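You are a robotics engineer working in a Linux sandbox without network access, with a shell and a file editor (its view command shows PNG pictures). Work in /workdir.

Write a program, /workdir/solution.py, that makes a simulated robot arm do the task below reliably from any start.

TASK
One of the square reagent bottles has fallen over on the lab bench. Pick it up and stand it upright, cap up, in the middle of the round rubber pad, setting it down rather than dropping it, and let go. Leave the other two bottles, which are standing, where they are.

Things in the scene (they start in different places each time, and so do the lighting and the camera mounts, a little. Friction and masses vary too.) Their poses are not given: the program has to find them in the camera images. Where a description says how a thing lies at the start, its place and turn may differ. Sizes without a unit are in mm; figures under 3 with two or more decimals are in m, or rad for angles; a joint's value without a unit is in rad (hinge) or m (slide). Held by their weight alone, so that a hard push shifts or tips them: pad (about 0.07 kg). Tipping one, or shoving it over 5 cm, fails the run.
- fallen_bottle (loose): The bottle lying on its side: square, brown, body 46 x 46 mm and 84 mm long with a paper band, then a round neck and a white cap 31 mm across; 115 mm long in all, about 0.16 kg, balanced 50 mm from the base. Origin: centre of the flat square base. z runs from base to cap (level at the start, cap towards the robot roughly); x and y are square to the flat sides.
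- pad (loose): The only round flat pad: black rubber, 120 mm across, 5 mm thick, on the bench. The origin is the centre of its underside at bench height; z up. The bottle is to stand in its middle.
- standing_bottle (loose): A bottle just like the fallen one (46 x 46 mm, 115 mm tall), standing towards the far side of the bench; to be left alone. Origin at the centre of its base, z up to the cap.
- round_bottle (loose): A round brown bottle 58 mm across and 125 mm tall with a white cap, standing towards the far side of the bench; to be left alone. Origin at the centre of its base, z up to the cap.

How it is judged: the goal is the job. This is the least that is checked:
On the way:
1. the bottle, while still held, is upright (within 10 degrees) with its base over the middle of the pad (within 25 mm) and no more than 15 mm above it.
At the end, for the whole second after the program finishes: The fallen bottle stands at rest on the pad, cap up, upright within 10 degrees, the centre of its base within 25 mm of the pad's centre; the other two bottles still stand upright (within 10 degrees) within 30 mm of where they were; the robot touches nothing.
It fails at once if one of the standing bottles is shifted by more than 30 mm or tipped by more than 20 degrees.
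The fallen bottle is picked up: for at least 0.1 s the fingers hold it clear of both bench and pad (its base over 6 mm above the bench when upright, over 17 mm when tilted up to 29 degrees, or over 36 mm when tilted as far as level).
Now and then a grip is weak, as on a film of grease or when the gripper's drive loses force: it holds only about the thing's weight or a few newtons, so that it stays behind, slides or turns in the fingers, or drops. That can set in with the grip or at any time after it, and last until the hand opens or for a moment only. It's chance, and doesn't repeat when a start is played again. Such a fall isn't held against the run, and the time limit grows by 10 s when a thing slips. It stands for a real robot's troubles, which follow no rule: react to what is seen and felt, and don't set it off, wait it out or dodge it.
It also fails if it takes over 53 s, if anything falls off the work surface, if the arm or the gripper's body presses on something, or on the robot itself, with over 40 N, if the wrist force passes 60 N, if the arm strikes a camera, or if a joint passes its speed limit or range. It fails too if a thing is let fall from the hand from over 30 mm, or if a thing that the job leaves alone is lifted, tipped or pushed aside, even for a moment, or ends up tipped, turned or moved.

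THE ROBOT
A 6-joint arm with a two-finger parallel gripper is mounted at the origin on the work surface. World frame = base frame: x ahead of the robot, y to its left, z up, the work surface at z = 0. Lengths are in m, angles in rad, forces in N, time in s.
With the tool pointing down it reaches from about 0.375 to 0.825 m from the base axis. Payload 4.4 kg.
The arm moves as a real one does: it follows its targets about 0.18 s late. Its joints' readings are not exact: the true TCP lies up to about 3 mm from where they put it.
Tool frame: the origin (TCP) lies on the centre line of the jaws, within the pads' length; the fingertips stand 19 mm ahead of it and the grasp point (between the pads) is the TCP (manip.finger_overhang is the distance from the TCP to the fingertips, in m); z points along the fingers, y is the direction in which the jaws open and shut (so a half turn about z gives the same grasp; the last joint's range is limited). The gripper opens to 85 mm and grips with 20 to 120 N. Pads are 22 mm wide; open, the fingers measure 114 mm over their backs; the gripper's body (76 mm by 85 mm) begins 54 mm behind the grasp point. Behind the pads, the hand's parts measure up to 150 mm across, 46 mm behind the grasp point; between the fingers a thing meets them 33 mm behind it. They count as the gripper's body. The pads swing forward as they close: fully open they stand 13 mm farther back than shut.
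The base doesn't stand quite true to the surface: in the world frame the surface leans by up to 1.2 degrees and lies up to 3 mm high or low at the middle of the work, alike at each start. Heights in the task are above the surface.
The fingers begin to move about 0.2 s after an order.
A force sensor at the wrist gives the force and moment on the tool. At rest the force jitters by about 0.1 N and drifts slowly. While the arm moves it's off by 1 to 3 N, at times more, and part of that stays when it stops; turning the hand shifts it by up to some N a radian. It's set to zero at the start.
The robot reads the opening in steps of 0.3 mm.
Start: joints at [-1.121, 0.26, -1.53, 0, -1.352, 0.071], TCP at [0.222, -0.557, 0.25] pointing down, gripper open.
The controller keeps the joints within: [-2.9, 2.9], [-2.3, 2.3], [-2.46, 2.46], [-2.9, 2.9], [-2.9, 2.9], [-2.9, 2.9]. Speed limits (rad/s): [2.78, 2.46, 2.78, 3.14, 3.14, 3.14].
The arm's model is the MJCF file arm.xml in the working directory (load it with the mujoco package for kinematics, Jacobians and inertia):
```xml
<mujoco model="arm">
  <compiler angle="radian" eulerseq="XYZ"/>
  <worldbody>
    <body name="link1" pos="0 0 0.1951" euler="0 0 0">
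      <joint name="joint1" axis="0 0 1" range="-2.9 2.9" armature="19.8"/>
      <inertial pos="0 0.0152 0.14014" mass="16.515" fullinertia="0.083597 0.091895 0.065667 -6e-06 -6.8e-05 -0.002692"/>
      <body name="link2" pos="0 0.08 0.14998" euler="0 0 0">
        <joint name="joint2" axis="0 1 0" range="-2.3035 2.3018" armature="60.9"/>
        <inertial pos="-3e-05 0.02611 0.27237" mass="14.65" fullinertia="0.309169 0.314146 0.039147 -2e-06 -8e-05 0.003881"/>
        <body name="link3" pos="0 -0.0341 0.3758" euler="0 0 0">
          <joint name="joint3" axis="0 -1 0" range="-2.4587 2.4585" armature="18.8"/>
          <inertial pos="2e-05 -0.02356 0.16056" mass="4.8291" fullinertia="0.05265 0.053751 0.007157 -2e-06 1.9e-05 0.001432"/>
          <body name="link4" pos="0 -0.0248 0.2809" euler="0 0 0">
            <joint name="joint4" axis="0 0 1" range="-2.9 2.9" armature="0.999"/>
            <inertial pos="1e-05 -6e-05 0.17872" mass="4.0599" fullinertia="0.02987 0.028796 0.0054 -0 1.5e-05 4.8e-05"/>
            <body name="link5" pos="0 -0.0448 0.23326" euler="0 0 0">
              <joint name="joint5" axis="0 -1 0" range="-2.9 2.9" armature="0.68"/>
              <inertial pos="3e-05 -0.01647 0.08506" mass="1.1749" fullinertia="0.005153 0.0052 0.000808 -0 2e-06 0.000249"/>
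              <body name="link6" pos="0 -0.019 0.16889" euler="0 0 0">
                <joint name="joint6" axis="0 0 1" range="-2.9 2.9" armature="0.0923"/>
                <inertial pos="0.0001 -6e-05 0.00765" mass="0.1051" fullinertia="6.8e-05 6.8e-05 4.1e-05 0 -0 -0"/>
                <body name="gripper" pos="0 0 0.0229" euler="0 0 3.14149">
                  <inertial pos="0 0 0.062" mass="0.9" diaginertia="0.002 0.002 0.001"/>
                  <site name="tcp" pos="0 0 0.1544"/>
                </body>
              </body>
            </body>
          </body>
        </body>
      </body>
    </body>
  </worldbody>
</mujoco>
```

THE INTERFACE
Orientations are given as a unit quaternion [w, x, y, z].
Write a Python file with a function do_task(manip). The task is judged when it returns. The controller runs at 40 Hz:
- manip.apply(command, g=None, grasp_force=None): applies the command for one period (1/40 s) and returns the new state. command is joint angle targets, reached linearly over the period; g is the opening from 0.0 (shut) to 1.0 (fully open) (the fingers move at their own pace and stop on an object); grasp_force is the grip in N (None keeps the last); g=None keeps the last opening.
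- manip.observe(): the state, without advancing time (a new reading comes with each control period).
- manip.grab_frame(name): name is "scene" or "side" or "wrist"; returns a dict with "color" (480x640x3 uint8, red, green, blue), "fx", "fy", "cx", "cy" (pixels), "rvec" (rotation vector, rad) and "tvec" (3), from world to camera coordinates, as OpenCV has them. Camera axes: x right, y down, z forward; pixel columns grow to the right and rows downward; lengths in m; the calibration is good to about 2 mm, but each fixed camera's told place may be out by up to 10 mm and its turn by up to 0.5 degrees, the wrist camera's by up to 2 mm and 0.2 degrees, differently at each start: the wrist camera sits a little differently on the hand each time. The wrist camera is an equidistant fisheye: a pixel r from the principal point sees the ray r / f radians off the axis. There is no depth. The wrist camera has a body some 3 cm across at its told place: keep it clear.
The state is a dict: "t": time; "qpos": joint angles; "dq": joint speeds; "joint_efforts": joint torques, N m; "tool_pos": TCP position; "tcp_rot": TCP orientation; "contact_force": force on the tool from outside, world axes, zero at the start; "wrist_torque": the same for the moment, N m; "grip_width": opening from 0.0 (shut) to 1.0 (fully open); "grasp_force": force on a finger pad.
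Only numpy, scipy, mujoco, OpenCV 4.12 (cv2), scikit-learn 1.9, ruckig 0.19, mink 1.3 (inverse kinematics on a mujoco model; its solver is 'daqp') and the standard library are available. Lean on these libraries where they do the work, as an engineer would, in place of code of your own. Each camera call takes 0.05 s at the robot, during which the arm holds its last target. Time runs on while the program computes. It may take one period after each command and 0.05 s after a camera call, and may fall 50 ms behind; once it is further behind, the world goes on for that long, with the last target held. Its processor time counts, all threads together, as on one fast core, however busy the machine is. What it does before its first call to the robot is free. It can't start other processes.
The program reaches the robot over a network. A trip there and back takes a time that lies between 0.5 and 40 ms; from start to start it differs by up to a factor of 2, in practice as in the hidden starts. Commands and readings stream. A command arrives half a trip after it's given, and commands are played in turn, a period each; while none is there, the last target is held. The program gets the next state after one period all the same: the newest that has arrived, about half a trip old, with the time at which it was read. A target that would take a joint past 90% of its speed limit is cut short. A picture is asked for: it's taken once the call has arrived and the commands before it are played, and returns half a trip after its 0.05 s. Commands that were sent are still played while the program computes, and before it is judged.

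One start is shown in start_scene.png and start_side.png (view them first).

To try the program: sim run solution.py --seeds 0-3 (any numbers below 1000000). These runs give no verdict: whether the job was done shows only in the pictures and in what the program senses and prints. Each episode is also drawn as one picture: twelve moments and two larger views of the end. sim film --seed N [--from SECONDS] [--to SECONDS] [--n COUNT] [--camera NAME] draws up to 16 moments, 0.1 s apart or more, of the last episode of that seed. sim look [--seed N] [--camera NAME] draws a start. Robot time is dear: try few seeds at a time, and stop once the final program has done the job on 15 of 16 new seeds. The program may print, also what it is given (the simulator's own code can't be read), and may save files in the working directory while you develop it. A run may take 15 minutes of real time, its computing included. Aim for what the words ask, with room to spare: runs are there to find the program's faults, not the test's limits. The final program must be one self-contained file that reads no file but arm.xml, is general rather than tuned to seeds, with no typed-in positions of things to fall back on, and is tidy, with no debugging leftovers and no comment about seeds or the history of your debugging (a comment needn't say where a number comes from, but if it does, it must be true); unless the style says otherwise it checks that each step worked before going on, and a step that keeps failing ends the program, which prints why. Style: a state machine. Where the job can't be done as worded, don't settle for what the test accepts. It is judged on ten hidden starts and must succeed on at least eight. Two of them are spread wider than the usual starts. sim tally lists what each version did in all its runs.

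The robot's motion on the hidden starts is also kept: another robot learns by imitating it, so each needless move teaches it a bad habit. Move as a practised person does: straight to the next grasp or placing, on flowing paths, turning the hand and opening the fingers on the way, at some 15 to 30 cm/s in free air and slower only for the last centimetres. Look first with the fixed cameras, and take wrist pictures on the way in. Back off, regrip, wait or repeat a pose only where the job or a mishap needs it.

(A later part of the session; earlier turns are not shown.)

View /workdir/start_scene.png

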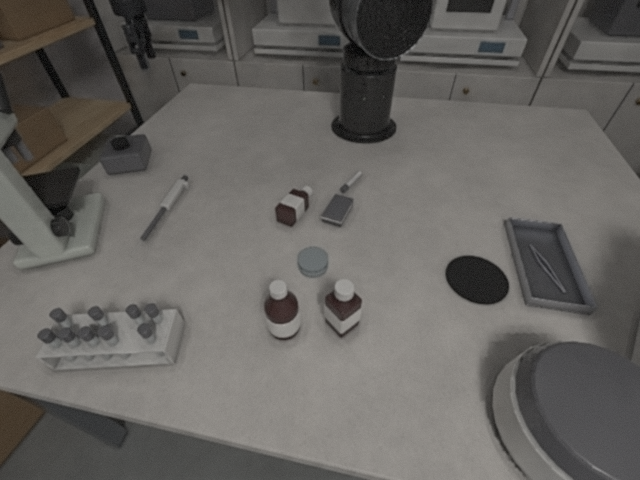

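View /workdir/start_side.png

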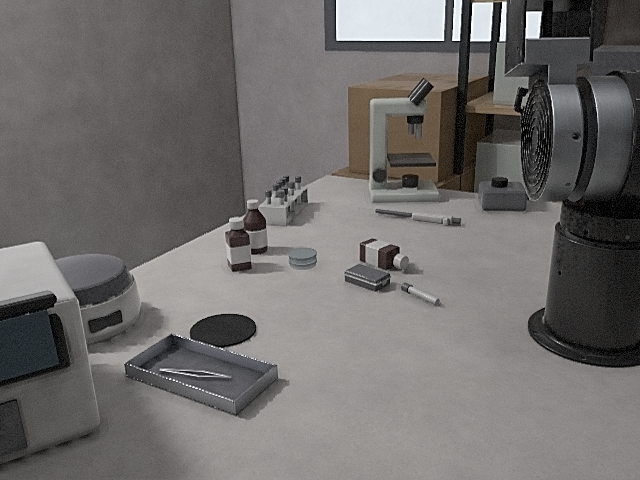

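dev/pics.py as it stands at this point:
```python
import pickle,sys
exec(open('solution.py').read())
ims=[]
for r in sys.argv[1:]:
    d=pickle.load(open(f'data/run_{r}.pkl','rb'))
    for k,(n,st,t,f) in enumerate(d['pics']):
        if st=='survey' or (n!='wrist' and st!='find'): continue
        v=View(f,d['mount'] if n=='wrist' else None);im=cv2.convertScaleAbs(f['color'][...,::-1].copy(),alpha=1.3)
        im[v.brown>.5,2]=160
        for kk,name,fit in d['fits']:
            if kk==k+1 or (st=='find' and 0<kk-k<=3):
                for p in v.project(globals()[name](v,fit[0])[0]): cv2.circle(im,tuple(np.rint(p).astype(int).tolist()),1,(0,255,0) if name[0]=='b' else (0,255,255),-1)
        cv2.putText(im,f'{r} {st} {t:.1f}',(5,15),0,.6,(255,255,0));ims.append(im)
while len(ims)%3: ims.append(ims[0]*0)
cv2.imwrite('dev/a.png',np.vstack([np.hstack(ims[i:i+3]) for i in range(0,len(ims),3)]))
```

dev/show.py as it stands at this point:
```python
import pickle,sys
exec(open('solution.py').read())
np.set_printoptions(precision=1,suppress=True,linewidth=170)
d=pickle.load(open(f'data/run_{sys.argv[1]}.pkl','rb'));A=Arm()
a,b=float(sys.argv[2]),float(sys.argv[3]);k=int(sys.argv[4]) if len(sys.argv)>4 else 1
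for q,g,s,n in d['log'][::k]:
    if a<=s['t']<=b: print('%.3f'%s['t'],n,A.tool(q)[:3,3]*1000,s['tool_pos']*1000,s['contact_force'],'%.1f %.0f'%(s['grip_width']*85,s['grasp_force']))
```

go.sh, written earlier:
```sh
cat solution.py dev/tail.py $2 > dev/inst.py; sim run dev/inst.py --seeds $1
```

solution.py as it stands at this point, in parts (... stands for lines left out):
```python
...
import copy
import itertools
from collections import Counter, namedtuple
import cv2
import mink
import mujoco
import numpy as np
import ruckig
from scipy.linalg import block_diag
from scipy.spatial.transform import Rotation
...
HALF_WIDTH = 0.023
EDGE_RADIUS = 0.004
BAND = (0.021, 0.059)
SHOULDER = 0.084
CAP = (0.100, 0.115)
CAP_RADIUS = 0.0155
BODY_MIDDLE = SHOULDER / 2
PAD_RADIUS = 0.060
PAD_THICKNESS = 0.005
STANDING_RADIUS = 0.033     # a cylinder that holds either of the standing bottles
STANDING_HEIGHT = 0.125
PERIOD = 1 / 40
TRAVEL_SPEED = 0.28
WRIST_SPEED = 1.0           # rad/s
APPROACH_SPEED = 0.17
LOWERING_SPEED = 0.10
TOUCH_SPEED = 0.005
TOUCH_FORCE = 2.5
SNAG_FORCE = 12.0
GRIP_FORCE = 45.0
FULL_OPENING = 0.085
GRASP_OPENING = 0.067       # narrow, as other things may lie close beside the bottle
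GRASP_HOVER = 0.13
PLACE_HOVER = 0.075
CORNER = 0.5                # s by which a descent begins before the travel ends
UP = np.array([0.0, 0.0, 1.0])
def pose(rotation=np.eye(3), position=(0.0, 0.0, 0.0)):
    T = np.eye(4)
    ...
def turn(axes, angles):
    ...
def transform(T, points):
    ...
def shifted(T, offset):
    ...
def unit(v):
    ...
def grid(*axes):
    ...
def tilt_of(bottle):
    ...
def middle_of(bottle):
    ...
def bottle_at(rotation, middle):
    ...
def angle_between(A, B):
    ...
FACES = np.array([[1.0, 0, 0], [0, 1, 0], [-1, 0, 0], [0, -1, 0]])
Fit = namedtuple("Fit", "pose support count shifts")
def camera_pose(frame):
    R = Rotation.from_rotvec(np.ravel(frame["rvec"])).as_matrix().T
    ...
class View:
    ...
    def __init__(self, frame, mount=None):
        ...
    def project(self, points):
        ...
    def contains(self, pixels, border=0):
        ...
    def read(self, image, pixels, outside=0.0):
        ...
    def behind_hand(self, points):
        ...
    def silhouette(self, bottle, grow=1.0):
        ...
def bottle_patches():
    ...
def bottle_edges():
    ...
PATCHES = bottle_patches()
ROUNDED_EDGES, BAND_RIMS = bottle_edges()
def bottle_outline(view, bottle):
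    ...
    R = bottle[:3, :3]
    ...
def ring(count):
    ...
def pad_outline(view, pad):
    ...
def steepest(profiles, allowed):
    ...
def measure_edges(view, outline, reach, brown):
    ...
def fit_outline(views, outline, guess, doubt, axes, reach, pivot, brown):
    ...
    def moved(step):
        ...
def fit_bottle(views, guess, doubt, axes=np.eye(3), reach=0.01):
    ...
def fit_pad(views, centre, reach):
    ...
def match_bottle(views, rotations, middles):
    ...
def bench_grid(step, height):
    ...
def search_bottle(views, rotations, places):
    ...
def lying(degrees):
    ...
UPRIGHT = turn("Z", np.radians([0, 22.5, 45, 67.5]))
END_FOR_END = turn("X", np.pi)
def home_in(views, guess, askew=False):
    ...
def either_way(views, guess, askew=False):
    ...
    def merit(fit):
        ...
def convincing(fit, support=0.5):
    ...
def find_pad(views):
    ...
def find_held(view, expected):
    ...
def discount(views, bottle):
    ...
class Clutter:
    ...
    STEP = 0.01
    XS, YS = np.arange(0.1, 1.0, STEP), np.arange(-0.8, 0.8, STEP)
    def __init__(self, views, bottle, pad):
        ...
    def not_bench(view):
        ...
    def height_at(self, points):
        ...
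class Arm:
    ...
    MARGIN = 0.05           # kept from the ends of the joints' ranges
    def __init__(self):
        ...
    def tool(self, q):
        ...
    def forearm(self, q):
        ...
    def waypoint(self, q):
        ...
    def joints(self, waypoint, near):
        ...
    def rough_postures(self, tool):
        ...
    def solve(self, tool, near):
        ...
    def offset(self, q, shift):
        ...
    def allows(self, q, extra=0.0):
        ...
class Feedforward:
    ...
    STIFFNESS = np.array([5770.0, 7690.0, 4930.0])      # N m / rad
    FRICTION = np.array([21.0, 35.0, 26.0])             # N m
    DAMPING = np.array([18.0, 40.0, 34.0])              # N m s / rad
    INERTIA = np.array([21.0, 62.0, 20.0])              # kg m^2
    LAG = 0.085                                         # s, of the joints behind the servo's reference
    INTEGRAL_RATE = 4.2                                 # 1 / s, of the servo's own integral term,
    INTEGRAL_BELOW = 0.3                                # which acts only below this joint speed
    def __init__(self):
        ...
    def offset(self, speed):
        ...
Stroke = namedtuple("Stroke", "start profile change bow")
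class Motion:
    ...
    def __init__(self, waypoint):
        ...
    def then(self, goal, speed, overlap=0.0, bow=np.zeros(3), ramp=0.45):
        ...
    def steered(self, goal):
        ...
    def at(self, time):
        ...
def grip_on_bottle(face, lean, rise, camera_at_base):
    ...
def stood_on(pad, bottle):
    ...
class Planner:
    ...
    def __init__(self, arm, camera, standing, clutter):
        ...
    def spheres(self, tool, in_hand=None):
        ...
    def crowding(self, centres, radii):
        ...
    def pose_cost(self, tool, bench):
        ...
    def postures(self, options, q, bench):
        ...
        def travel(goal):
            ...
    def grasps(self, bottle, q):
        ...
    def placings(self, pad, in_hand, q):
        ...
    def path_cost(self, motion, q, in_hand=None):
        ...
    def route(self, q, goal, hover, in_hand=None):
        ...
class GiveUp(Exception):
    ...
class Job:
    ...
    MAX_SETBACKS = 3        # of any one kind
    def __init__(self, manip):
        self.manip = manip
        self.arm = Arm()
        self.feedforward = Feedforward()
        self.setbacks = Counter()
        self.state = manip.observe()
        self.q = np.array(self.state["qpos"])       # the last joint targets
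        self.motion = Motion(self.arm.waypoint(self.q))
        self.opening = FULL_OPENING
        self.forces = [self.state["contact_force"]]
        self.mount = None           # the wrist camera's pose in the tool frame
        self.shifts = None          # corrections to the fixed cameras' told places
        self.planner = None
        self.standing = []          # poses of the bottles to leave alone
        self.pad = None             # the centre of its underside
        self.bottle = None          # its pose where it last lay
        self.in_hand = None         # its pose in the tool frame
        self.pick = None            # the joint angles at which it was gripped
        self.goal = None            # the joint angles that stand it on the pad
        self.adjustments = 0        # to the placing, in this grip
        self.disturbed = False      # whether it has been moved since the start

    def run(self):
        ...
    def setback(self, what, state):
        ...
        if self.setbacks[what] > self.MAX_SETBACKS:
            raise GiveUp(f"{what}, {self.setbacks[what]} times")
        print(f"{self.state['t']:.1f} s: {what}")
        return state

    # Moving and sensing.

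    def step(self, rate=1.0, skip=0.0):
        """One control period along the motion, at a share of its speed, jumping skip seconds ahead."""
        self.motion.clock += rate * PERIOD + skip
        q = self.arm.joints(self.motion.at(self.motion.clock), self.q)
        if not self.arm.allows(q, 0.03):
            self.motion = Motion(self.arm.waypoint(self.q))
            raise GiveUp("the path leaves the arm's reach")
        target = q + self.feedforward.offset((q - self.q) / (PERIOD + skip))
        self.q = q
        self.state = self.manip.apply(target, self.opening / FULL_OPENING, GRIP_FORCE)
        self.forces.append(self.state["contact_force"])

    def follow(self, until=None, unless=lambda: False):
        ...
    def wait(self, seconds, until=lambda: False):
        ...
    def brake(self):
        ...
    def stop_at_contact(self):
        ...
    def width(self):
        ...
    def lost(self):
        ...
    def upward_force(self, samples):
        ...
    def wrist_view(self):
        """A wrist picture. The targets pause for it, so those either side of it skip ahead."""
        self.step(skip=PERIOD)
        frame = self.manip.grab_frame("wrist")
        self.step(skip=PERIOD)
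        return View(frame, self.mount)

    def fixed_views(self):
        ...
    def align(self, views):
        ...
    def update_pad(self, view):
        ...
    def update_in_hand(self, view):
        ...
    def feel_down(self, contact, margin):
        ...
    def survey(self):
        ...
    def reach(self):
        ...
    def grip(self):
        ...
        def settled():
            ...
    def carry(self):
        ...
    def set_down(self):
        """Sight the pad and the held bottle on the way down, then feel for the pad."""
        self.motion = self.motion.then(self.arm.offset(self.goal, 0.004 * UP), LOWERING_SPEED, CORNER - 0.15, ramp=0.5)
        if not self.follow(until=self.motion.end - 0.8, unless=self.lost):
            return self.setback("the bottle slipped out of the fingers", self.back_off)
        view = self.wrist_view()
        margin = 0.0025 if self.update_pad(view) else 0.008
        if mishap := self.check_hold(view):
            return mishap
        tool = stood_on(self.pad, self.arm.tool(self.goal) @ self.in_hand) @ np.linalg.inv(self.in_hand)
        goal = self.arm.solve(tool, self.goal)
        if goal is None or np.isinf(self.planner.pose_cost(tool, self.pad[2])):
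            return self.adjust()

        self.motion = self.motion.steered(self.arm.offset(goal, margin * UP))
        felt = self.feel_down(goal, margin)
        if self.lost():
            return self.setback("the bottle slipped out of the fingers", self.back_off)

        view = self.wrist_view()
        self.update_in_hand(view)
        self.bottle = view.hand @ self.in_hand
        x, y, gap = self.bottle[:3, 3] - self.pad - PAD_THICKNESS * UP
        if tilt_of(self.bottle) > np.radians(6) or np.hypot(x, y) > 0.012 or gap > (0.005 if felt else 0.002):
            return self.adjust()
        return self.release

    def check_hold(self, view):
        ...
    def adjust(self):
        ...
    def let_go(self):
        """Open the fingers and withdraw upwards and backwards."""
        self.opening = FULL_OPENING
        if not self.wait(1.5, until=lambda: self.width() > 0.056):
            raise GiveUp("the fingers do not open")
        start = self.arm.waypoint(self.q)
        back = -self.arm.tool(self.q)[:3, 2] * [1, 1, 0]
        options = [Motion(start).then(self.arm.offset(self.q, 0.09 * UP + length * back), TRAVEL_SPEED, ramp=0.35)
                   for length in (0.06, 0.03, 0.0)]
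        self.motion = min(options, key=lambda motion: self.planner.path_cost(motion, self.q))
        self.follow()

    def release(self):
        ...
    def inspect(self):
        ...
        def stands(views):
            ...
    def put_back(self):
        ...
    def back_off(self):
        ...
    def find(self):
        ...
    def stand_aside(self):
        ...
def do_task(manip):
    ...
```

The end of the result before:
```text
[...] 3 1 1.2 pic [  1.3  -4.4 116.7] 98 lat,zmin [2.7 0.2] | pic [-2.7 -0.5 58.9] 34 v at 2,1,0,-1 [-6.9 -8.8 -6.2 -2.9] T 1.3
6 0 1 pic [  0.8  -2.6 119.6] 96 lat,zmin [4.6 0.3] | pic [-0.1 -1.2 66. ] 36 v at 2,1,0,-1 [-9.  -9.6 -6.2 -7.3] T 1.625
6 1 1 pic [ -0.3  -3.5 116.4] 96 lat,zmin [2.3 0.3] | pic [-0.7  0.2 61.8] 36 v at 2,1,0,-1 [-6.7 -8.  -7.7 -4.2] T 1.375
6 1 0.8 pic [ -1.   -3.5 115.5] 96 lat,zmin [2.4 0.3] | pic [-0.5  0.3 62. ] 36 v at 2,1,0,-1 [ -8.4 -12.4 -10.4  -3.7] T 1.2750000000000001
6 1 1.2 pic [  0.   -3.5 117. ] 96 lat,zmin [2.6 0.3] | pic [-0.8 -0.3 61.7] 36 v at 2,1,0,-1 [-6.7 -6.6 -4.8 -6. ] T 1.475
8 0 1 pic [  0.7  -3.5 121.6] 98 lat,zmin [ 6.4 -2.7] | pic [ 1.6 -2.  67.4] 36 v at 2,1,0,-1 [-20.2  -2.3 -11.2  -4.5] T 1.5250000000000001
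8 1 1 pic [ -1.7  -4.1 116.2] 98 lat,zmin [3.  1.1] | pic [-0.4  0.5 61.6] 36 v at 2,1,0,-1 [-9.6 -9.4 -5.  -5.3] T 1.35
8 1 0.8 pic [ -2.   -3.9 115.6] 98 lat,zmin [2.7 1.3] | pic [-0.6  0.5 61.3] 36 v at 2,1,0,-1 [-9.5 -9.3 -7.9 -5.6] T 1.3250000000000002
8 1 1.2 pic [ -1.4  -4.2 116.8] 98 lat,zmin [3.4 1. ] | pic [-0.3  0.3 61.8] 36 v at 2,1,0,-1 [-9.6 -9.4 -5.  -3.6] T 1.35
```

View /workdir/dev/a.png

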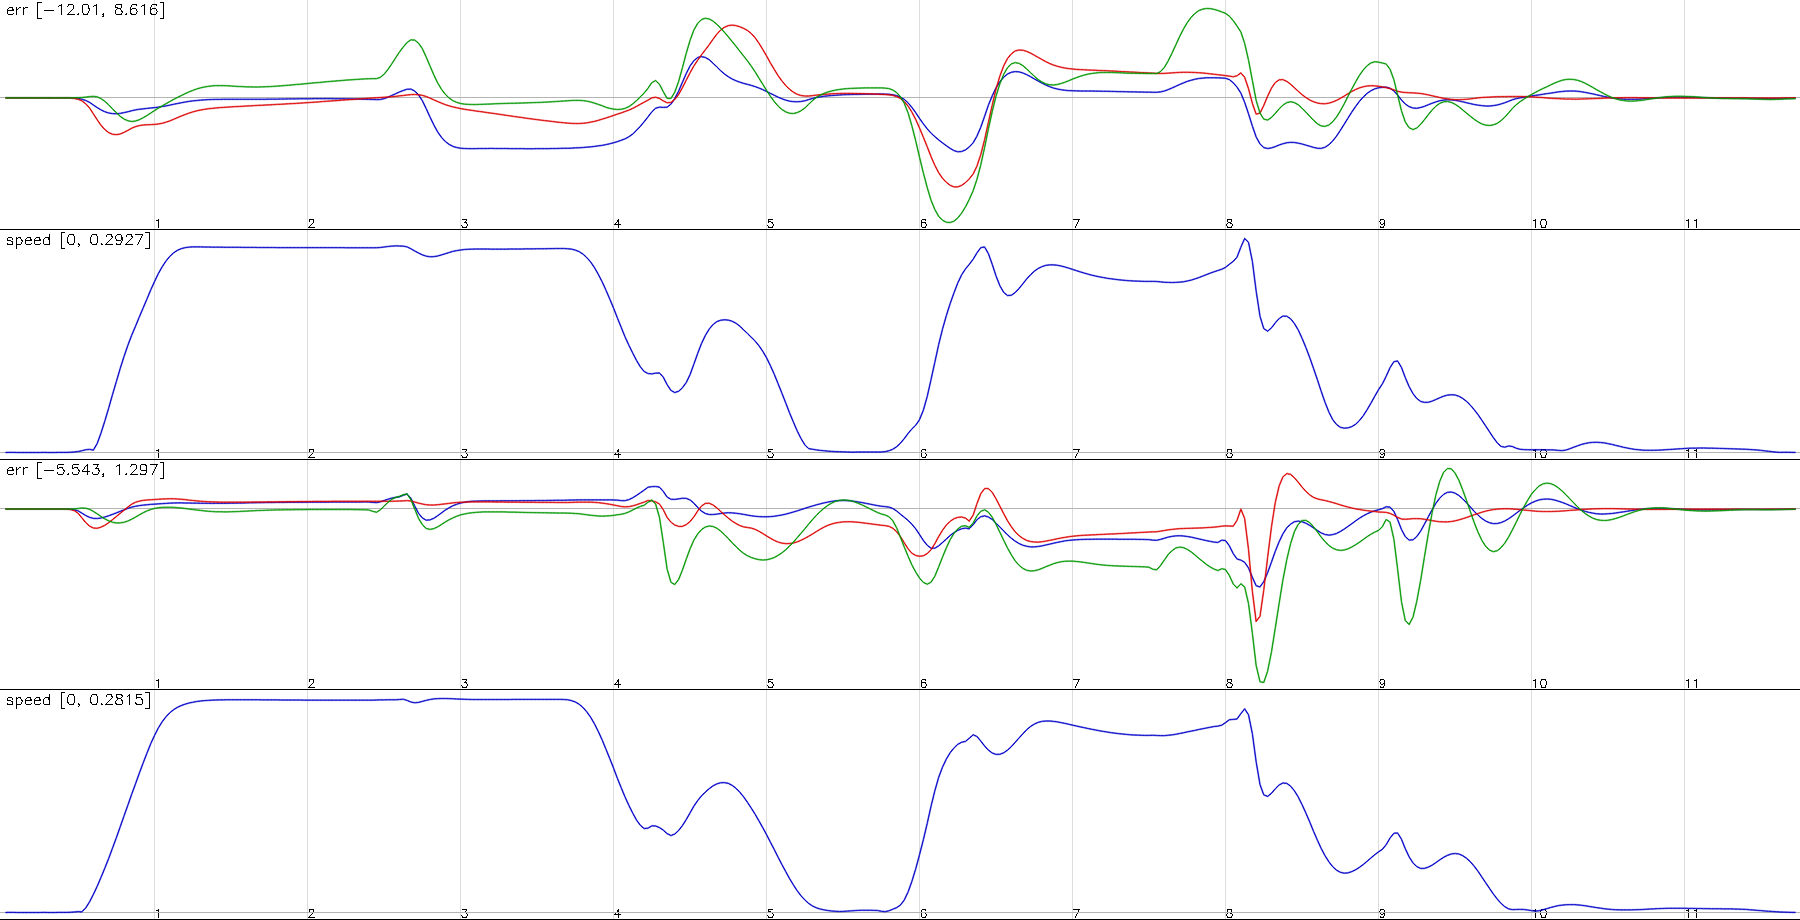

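```bash
cd /workdir; python - <<'E'
exec(open('dev/ed.py').read())
rep('''    def step(self, rate=1.0, skip=0.0):
        """One control period along the motion, at a share of its speed, jumping skip seconds ahead."""
''','''    def step(self, rate=1.0):
        """One control period along the motion, at a share of its speed."""
        skip, self.skip = self.skip, 0.0
''')
rep('''        self.step(skip=PERIOD)
        frame = self.manip.grab_frame("wrist")
        self.step(skip=PERIOD)
        return View(frame, self.mount)
''','''        self.skip = PERIOD
        self.step()
        self.skip = PERIOD
        return View(self.manip.grab_frame("wrist"), self.mount)
''')
rep("        self.opening = FULL_OPENING\n        self.forces","        self.skip = 0.0             # s that the next step jumps ahead\n        self.opening = FULL_OPENING\n        self.forces")
rep("self.motion.end - 0.8,","self.motion.end - 0.75,")
save()
E
sh dev/go.sh 1-3
```

```text
seed 1: ran (12.93 s, 0.05 s of it while the program computed)
  peaks (forces smoothed over 0.04 s; joint_speed as a share of its limit): {'wrist_N': 14.93, 'joint_speed': 0.34}
  printed:
    0.00 survey w=85.1 gf=0 [ 0.2218 -0.5572  0.2497] 
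        fit pad 2 sup 0.94 n 136 [ 0.6437 -0.1995 -0.0068] tilt 0.5
        fit bot 2 sup 0.84 n 101 [0.6627 0.2448 0.0223] tilt 89.8
    0.27 reach w=85.1 gf=0 [ 0.2218 -0.5572  0.2497] 
        fit bot 1 sup 1.00 n 42 [0.6649 0.2487 0.0193] tilt 89.9
    5.12 grip w=67.2 gf=0 [0.6106 0.265  0.0283] 
    5.59 carry w=45.5 gf=45 [0.6111 0.2657 0.0259] [-0.0065  0.0001  0.0565]
        fit bot 1 sup 0.76 n 32 [ 0.6558 -0.0851  0.1288] tilt 31.6
    8.07 set_down w=45.1 gf=46 [ 0.6324 -0.1129  0.1725] [-0.0048  0.0011  0.0568]
        fit pad 1 sup 1.00 n 60 [ 0.6428 -0.1961 -0.0062] tilt 0.7
        fit bot 1 sup 0.79 n 33 [ 0.6439 -0.195   0.0515] tilt 1.0
        fit bot 1 sup 0.60 n 25 [ 0.6426 -0.1961 -0.0009] tilt 2.0
        fit bot 1 sup 0.57 n 24 [ 0.6413 -0.1947 -0.0027] tilt 7.5
    10.27 release w=45.1 gf=47 [ 0.6396 -0.1914  0.0571] [-0.0073  0.0016  0.0578]
    11.52 inspect w=85.1 gf=0 [ 0.6217 -0.1769  0.1412] [-0.0073  0.0016  0.0578]
        fit bot 1 sup 0.89 n 41 [ 0.6436 -0.1954 -0.0018] tilt 1.1
    The bottle stands on the pad.
    saved 20
seed 2: ran (12.42 s, 0.06 s of it while the program computed)
  peaks (forces smoothed over 0.04 s; joint_speed as a share of its limit): {'wrist_N': 22.06, 'joint_speed': 0.34}
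  printed:
    0.00 survey w=85.1 gf=0 [ 0.2218 -0.5572  0.2497] 
        fit pad 2 sup 0.99 n 143 [ 0.6341  0.1739 -0.0017] tilt 0.5
        fit bot 2 sup 0.86 n 103 [ 0.5773 -0.056   0.0187] tilt 89.9
    0.31 reach w=85.1 gf=0 [ 0.2218 -0.5572  0.2497] 
        fit bot 1 sup 1.00 n 42 [ 0.5807 -0.0596  0.0164] tilt 90.0
    4.08 grip w=67.2 gf=0 [ 0.5244 -0.0488  0.0256] 
    4.55 carry w=45.5 gf=43 [ 0.5253 -0.0488  0.023 ] [-0.0065  0.0002  0.0564]
        fit bot 1 sup 0.81 n 34 [0.6196 0.112  0.0762] tilt 20.6
    7.34 set_down w=45.1 gf=46 [0.6118 0.1318 0.1296] [-0.0055 -0.0003  0.056 ]
        fit pad 1 sup 1.00 n 57 [ 0.6369  0.1691 -0.0021] tilt 0.6
        fit bot 1 sup 0.79 n 33 [0.6338 0.1705 0.0557] tilt 1.6
        fit bot 1 sup 0.74 n 31 [0.6385 0.1696 0.0045] tilt 1.4
    9.67 release w=45.1 gf=47 [0.6326 0.166  0.0601] [-0.0056 -0.0002  0.0557]
    10.99 inspect w=85.1 gf=0 [0.5892 0.1418 0.1447] [-0.0056 -0.0002  0.0557]
        fit bot 1 sup 0.80 n 37 [0.6388 0.1693 0.0031] tilt 1.0
    The bottle stands on the pad.
    saved 21
seed 3: ran (11.95 s)
  peaks (forces smoothed over 0.04 s; joint_speed as a share of its limit): {'wrist_N': 21.5, 'joint_speed': 0.34}
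  printed:
    0.00 survey w=85.1 gf=0 [ 0.2218 -0.5572  0.2497] 
        fit pad 2 sup 1.00 n 144 [ 0.5833 -0.1216 -0.0025] tilt 0.4
        fit bot 2 sup 0.89 n 107 [0.4718 0.2612 0.0225] tilt 89.9
    0.22 reach w=85.1 gf=0 [ 0.2218 -0.5572  0.2497] 
        fit bot 1 sup 0.93 n 39 [0.4744 0.2626 0.0212] tilt 89.9
    4.97 grip w=67.2 gf=0 [0.412  0.2631 0.03  ] 
    5.44 carry w=45.1 gf=44 [0.4123 0.2637 0.0278] [-0.0065 -0.      0.0621]
        fit bot 1 sup 0.55 n 23 [0.5595 0.0035 0.0816] tilt 33.3
        fit bot 1 sup 0.52 n 22 [0.5571 0.0071 0.0822] tilt 35.5
    7.49 set_down w=45.1 gf=46 [ 0.5393 -0.0306  0.1345] [-0.0058 -0.0003  0.0623]
        fit pad 1 sup 1.00 n 47 [ 0.5837 -0.1188 -0.0064] tilt 0.6
        fit bot 1 sup 0.62 n 26 [ 0.5849 -0.1188  0.0587] tilt 3.5
        fit bot 1 sup 0.55 n 23 [ 0.5848 -0.1194  0.0565] tilt 2.3
        fit bot 1 sup 0.55 n 23 [ 0.5845 -0.1205  0.0031] tilt 2.0
        fit bot 1 sup 0.55 n 23 [ 0.5821 -0.1185  0.0002] tilt 8.4
    9.32 release w=45.1 gf=48 [ 0.583  -0.1189  0.0632] [-0.     -0.0001  0.0601]
    10.54 inspect w=85.1 gf=0 [ 0.584  -0.1188  0.1456] [-0.     -0.0001  0.0601]
        fit bot 1 sup 0.56 n 18 [ 0.5866 -0.1226 -0.0005] tilt 1.9
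    The bottle stands on the pad.
    saved 19
seed 1 drawn, picture: /workdir/pics/film_24_1.png
seed 2 drawn, picture: /workdir/pics/film_24_2.png
seed 3 drawn, picture: /workdir/pics/film_24_3.png
3 run
```

```bash
cd /workdir; python dev/pics.py 19 20; python dev/show.py 19 8.3 9.7; python dev/show.py 21 8.9 9.8
```

View /workdir/dev/a.png

```text
8.317 set_down [ 581.5 -116.3  106.6] [ 581.4 -115.4  123.1] [-2.4 -2.9 -1.1] 45.1 46
8.342 set_down [ 581.6 -116.2  101.9] [ 581.5 -115.5  121.3] [-2.3 -2.9 -1.1] 45.1 46
8.442 set_down [ 581.8 -116.2   97.4] [ 581.7 -115.5  112.9] [-2.1 -2.3 -1.1] 45.1 46
8.467 set_down [ 582.  -116.1   95.7] [ 581.7 -115.5  110.5] [-2.  -2.5 -1.1] 45.1 46
8.492 set_down [ 582.2 -116.2   93.8] [ 581.5 -115.6  108. ] [-2.1 -2.6 -1.8] 45.1 46
8.517 set_down [ 582.4 -116.2   91.9] [ 581.3 -115.7  105.5] [-1.7 -2.6 -1.5] 45.1 46
8.542 set_down [ 582.6 -116.3   90. ] [ 581.2 -115.8  103.2] [-2.2 -2.8 -1.8] 45.1 46
8.567 set_down [ 582.8 -116.4   88.1] [ 581.  -115.9  101. ] [-2.1 -2.5 -1.9] 45.1 46
8.592 set_down [ 583.  -116.6   86. ] [ 581.  -116.    98.9] [-2.2 -2.5 -1.6] 45.1 46
8.617 set_down [ 583.1 -116.7   83.8] [ 581.  -116.    96.8] [-2.7 -2.4 -1.6] 45.1 46
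8.642 set_down [ 583.1 -116.8   81.3] [ 581.1 -116.    94.8] [-2.7 -2.3 -1.5] 45.1 46
8.667 set_down [ 583.  -116.9   78.9] [ 581.2 -116.1   92.9] [-2.5 -2.3 -1.4] 45.1 46
8.692 set_down [ 583.  -117.1   76.4] [ 581.4 -116.2   91. ] [-2.3 -2.  -1.7] 45.1 46
8.717 set_down [ 582.9 -117.2   74. ] [ 581.5 -116.4   89.4] [-2.7 -2.2 -2.1] 45.1 46
8.742 set_down [ 582.8 -117.4   71.8] [ 581.7 -116.8   87.9] [-2.3 -2.  -2. ] 45.1 46
8.767 set_down [ 582.7 -117.5   69.7] [ 581.8 -117.3   86.6] [-2.5 -2.1 -1.9] 45.1 46
8.792 set_down [ 582.6 -117.6   67.7] [ 582.  -117.8   85.2] [-2.3 -2.8 -0.5] 45.1 46
8.817 set_down [ 582.5 -117.7   66. ] [ 582.1 -118.    83.1] [-2.3 -2.8 -1.3] 45.1 46
8.842 set_down [ 582.3 -117.7   64.4] [ 582.2 -118.    80.7] [-2.8 -2.3 -1.7] 45.1 46
8.867 set_down [ 582.2 -117.8   63.1] [ 582.3 -118.    78.3] [-2.8 -2.7 -2.2] 45.1 46
8.892 set_down [ 582.2 -117.8   62.2] [ 582.4 -118.    76.1] [-2.  -2.5 -2.1] 45.1 46
8.917 set_down [ 582.1 -117.8   61.5] [ 582.5 -118.1   74.1] [-2.2 -2.8 -1.9] 45.1 46
8.942 set_down [ 582.2 -117.9   61.2] [ 582.5 -118.2   72.3] [-1.9 -2.6 -1.8] 45.1 46
8.967 set_down [ 582.2 -118.    61. ] [ 582.5 -118.3   70.6] [-1.7 -2.8 -2.2] 45.1 46
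8.992 set_down [ 582.2 -118.1   60.9] [ 582.5 -118.5   69.1] [-1.8 -2.7 -1.8] 45.1 46
9.017 set_down [ 582.3 -118.3   60.9] [ 582.5 -118.5   67.8] [-2.  -2.7 -2. ] 45.1 46
9.042 set_down [ 582.4 -118.4   61. ] [ 582.6 -118.6   66.6] [-2.2 -2.2 -1.8] 45.1 46
9.067 set_down [ 582.4 -118.5   60.9] [ 582.6 -118.7   65.7] [-2.1 -2.1 -1.8] 45.1 46
9.092 set_down [ 582.4 -118.5   60.8] [ 582.6 -118.7   64.9] [-2.3 -2.5 -1.7] 45.1 46
9.117 set_down [ 582.4 -118.6   60.7] [ 582.6 -118.7   64.3] [-2.  -2.8 -1.9] 45.1 46
9.142 set_down [ 582.4 -118.6   60.6] [ 582.6 -118.7   63.8] [-2.3 -2.8 -1.8] 45.1 46
9.167 set_down [ 582.4 -118.6   60.5] [ 582.7 -118.7   63.4] [-2.9 -2.5  0.4] 45.1 46
9.192 set_down [ 582.5 -118.6   60.4] [ 582.7 -118.8   63.3] [-5.9 -1.4  6.5] 45.1 47
9.217 set_down [ 583.4 -116.1   70.7] [ 582.8 -118.8   63.2] [-8.8  0.3 10.6] 45.1 47
9.242 set_down [ 580.  -117.1   63. ] [ 582.9 -118.9   63.2] [-8.7  0.1 11.6] 45.1 47
9.342 release [ 580.  -116.9   63. ] [ 583.  -118.9   63.2] [-11.5  -0.5  14.6] 45.1 48
9.367 release [ 580.2 -116.9   63. ] [ 583.  -118.9   63.2] [-11.5  -0.4  14.8] 45.1 48
9.392 release [ 580.4 -117.    63.1] [ 583.  -118.9   63.2] [-11.4  -0.4  14.6] 45.1 48
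9.417 release [ 580.6 -117.1   63.2] [ 583.  -118.9   63.2] [-11.5  -0.4  14.8] 45.1 48
9.442 release [ 580.9 -117.2   63.2] [ 583.  -118.9   63.2] [-11.3  -0.4  14.7] 45.1 48
9.467 release [ 581.1 -117.3   63.3] [ 583.  -118.9   63.2] [-11.4  -0.4  14.8] 45.1 48
9.492 release [ 581.2 -117.5   63.3] [ 583.  -118.9   63.2] [-11.4  -0.4  14.6] 45.1 48
9.517 release [ 581.4 -117.6   63.3] [ 583.  -118.9   63.2] [-11.4  -0.3  14.6] 45.1 48
9.542 release [ 581.5 -117.7   63.3] [ 583.  -118.9   63.2] [-11.5  -0.4  14.5] 45.1 48
9.567 release [ 581.7 -117.8   63.3] [ 583.  -118.8   63. ] [-2.8 -2.6  0.8] 47.5 0
9.592 release [ 581.8 -117.9   63.3] [ 583.  -118.8   63.1] [-2.5 -2.5  0.9] 51.0 0
9.617 release [ 581.9 -118.    63.3] [ 583.  -118.8   63.1] [-2.5 -2.7  0.7] 54.8 0
9.642 release [ 582.  -118.1   63.3] [ 583.  -118.8   63.1] [-2.6 -2.4  0.5] 58.2 0
9.667 release [ 582.  -118.1   63.3] [ 583.  -118.8   63.1] [-2.4 -2.6  0.7] 62.0 0
9.692 release [ 582.3 -118.1   63.8] [ 583.  -118.8   63.1] [-2.4 -2.5  0.5] 65.4 0
8.917 set_down [632.6 165.7  62.5] [632.6 165.7  66.7] [-2.6 -1.2 -4.4] 45.1 46
8.942 set_down [632.3 165.7  61.7] [632.4 165.7  65.5] [-2.6 -1.  -4.4] 45.1 46
8.967 set_down [632.  165.7  61. ] [632.3 165.7  64.5] [-2.6 -1.1 -4.5] 45.1 46
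8.992 set_down [631.8 165.7  60.5] [632.1 165.7  63.6] [-2.9 -1.  -4. ] 45.1 46
9.017 set_down [631.7 165.7  60.1] [632.  165.7  62.9] [-2.8 -1.2 -4.1] 45.1 46
9.042 set_down [631.6 165.8  59.8] [631.9 165.7  62.4] [-2.5 -1.3 -4.2] 45.1 46
9.067 set_down [631.6 165.8  59.6] [631.9 165.7  62. ] [-2.5 -1.4 -4.2] 45.1 46
9.092 set_down [631.6 165.8  59.5] [631.9 165.7  61.7] [-2.6 -1.3 -4.1] 45.1 46
9.117 set_down [631.6 165.8  59.4] [631.9 165.8  61.6] [-2.5 -0.9 -3.7] 45.1 46
9.142 set_down [631.6 165.8  59.3] [632.  165.8  61.5] [-2.3 -1.1 -4.1] 45.1 46
9.167 set_down [631.6 165.8  59.3] [632.  165.8  61.5] [-2.6 -1.1 -4. ] 45.1 46
9.192 set_down [631.6 165.9  59.2] [632.1 165.8  61.5] [-2.4 -1.1 -4. ] 45.1 46
9.217 set_down [631.6 165.9  59.1] [632.2 165.8  61.5] [-2.5 -1.  -4.2] 45.1 46
9.242 set_down [631.6 165.9  59.1] [632.3 165.8  61.5] [-2.4 -1.  -4.1] 45.1 46
9.267 set_down [631.7 165.9  59. ] [632.4 165.8  61.6] [-2.5 -1.1 -3.9] 45.1 46
9.292 set_down [631.7 165.9  58.9] [632.4 165.8  61.6] [-2.4 -1.2 -4.1] 45.1 46
9.317 set_down [631.7 165.9  58.9] [632.5 165.8  61.5] [-2.7 -1.2 -4. ] 45.1 46
9.342 set_down [631.7 165.9  58.8] [632.5 165.8  61.5] [-2.5 -1.  -3.8] 45.1 46
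9.367 set_down [631.7 165.9  58.7] [632.5 165.8  61.3] [-2.6 -0.9 -4.1] 45.1 46
9.392 set_down [631.7 165.9  58.7] [632.5 165.9  61.2] [-2.3 -1.1 -3.8] 45.1 46
9.417 set_down [631.8 165.9  58.6] [632.4 165.9  61. ] [-2.7 -1.2 -4. ] 45.1 46
9.442 set_down [631.8 165.9  58.5] [632.4 165.9  60.8] [-2.3 -1.2 -3.8] 45.1 46
9.467 set_down [631.8 165.9  58.4] [632.3 165.9  60.5] [-2.4 -1.  -4. ] 45.1 46
9.492 set_down [631.8 165.9  58.3] [632.3 165.9  60.3] [-2.  -1.5 -2.7] 45.1 46
9.517 set_down [631.8 165.9  58.2] [632.3 165.9  60.2] [-1.6 -2.6  1.2] 45.1 46
9.542 set_down [635.3 166.1  72.4] [632.4 165.9  60.2] [-2.7 -3.5  2.4] 45.1 47
9.567 set_down [629.7 167.   60. ] [632.4 165.9  60.1] [-3.9 -3.7  5.5] 45.1 47
9.692 release [629.4 167.2  59.9] [632.6 166.   60.1] [-7.4 -4.9  7.7] 45.1 47
9.717 release [629.4 167.3  59.9] [632.6 166.   60.1] [-7.2 -5.   8. ] 45.1 47
9.742 release [629.5 167.3  60. ] [632.6 166.   60.1] [-7.2 -5.   7.7] 45.1 47
9.767 release [629.7 167.2  60.1] [632.6 166.   60.1] [-7.1 -4.8  7.8] 45.1 47
9.792 release [629.9 167.2  60.1] [632.6 166.   60.1] [-7.3 -5.   8. ] 45.1 47
```

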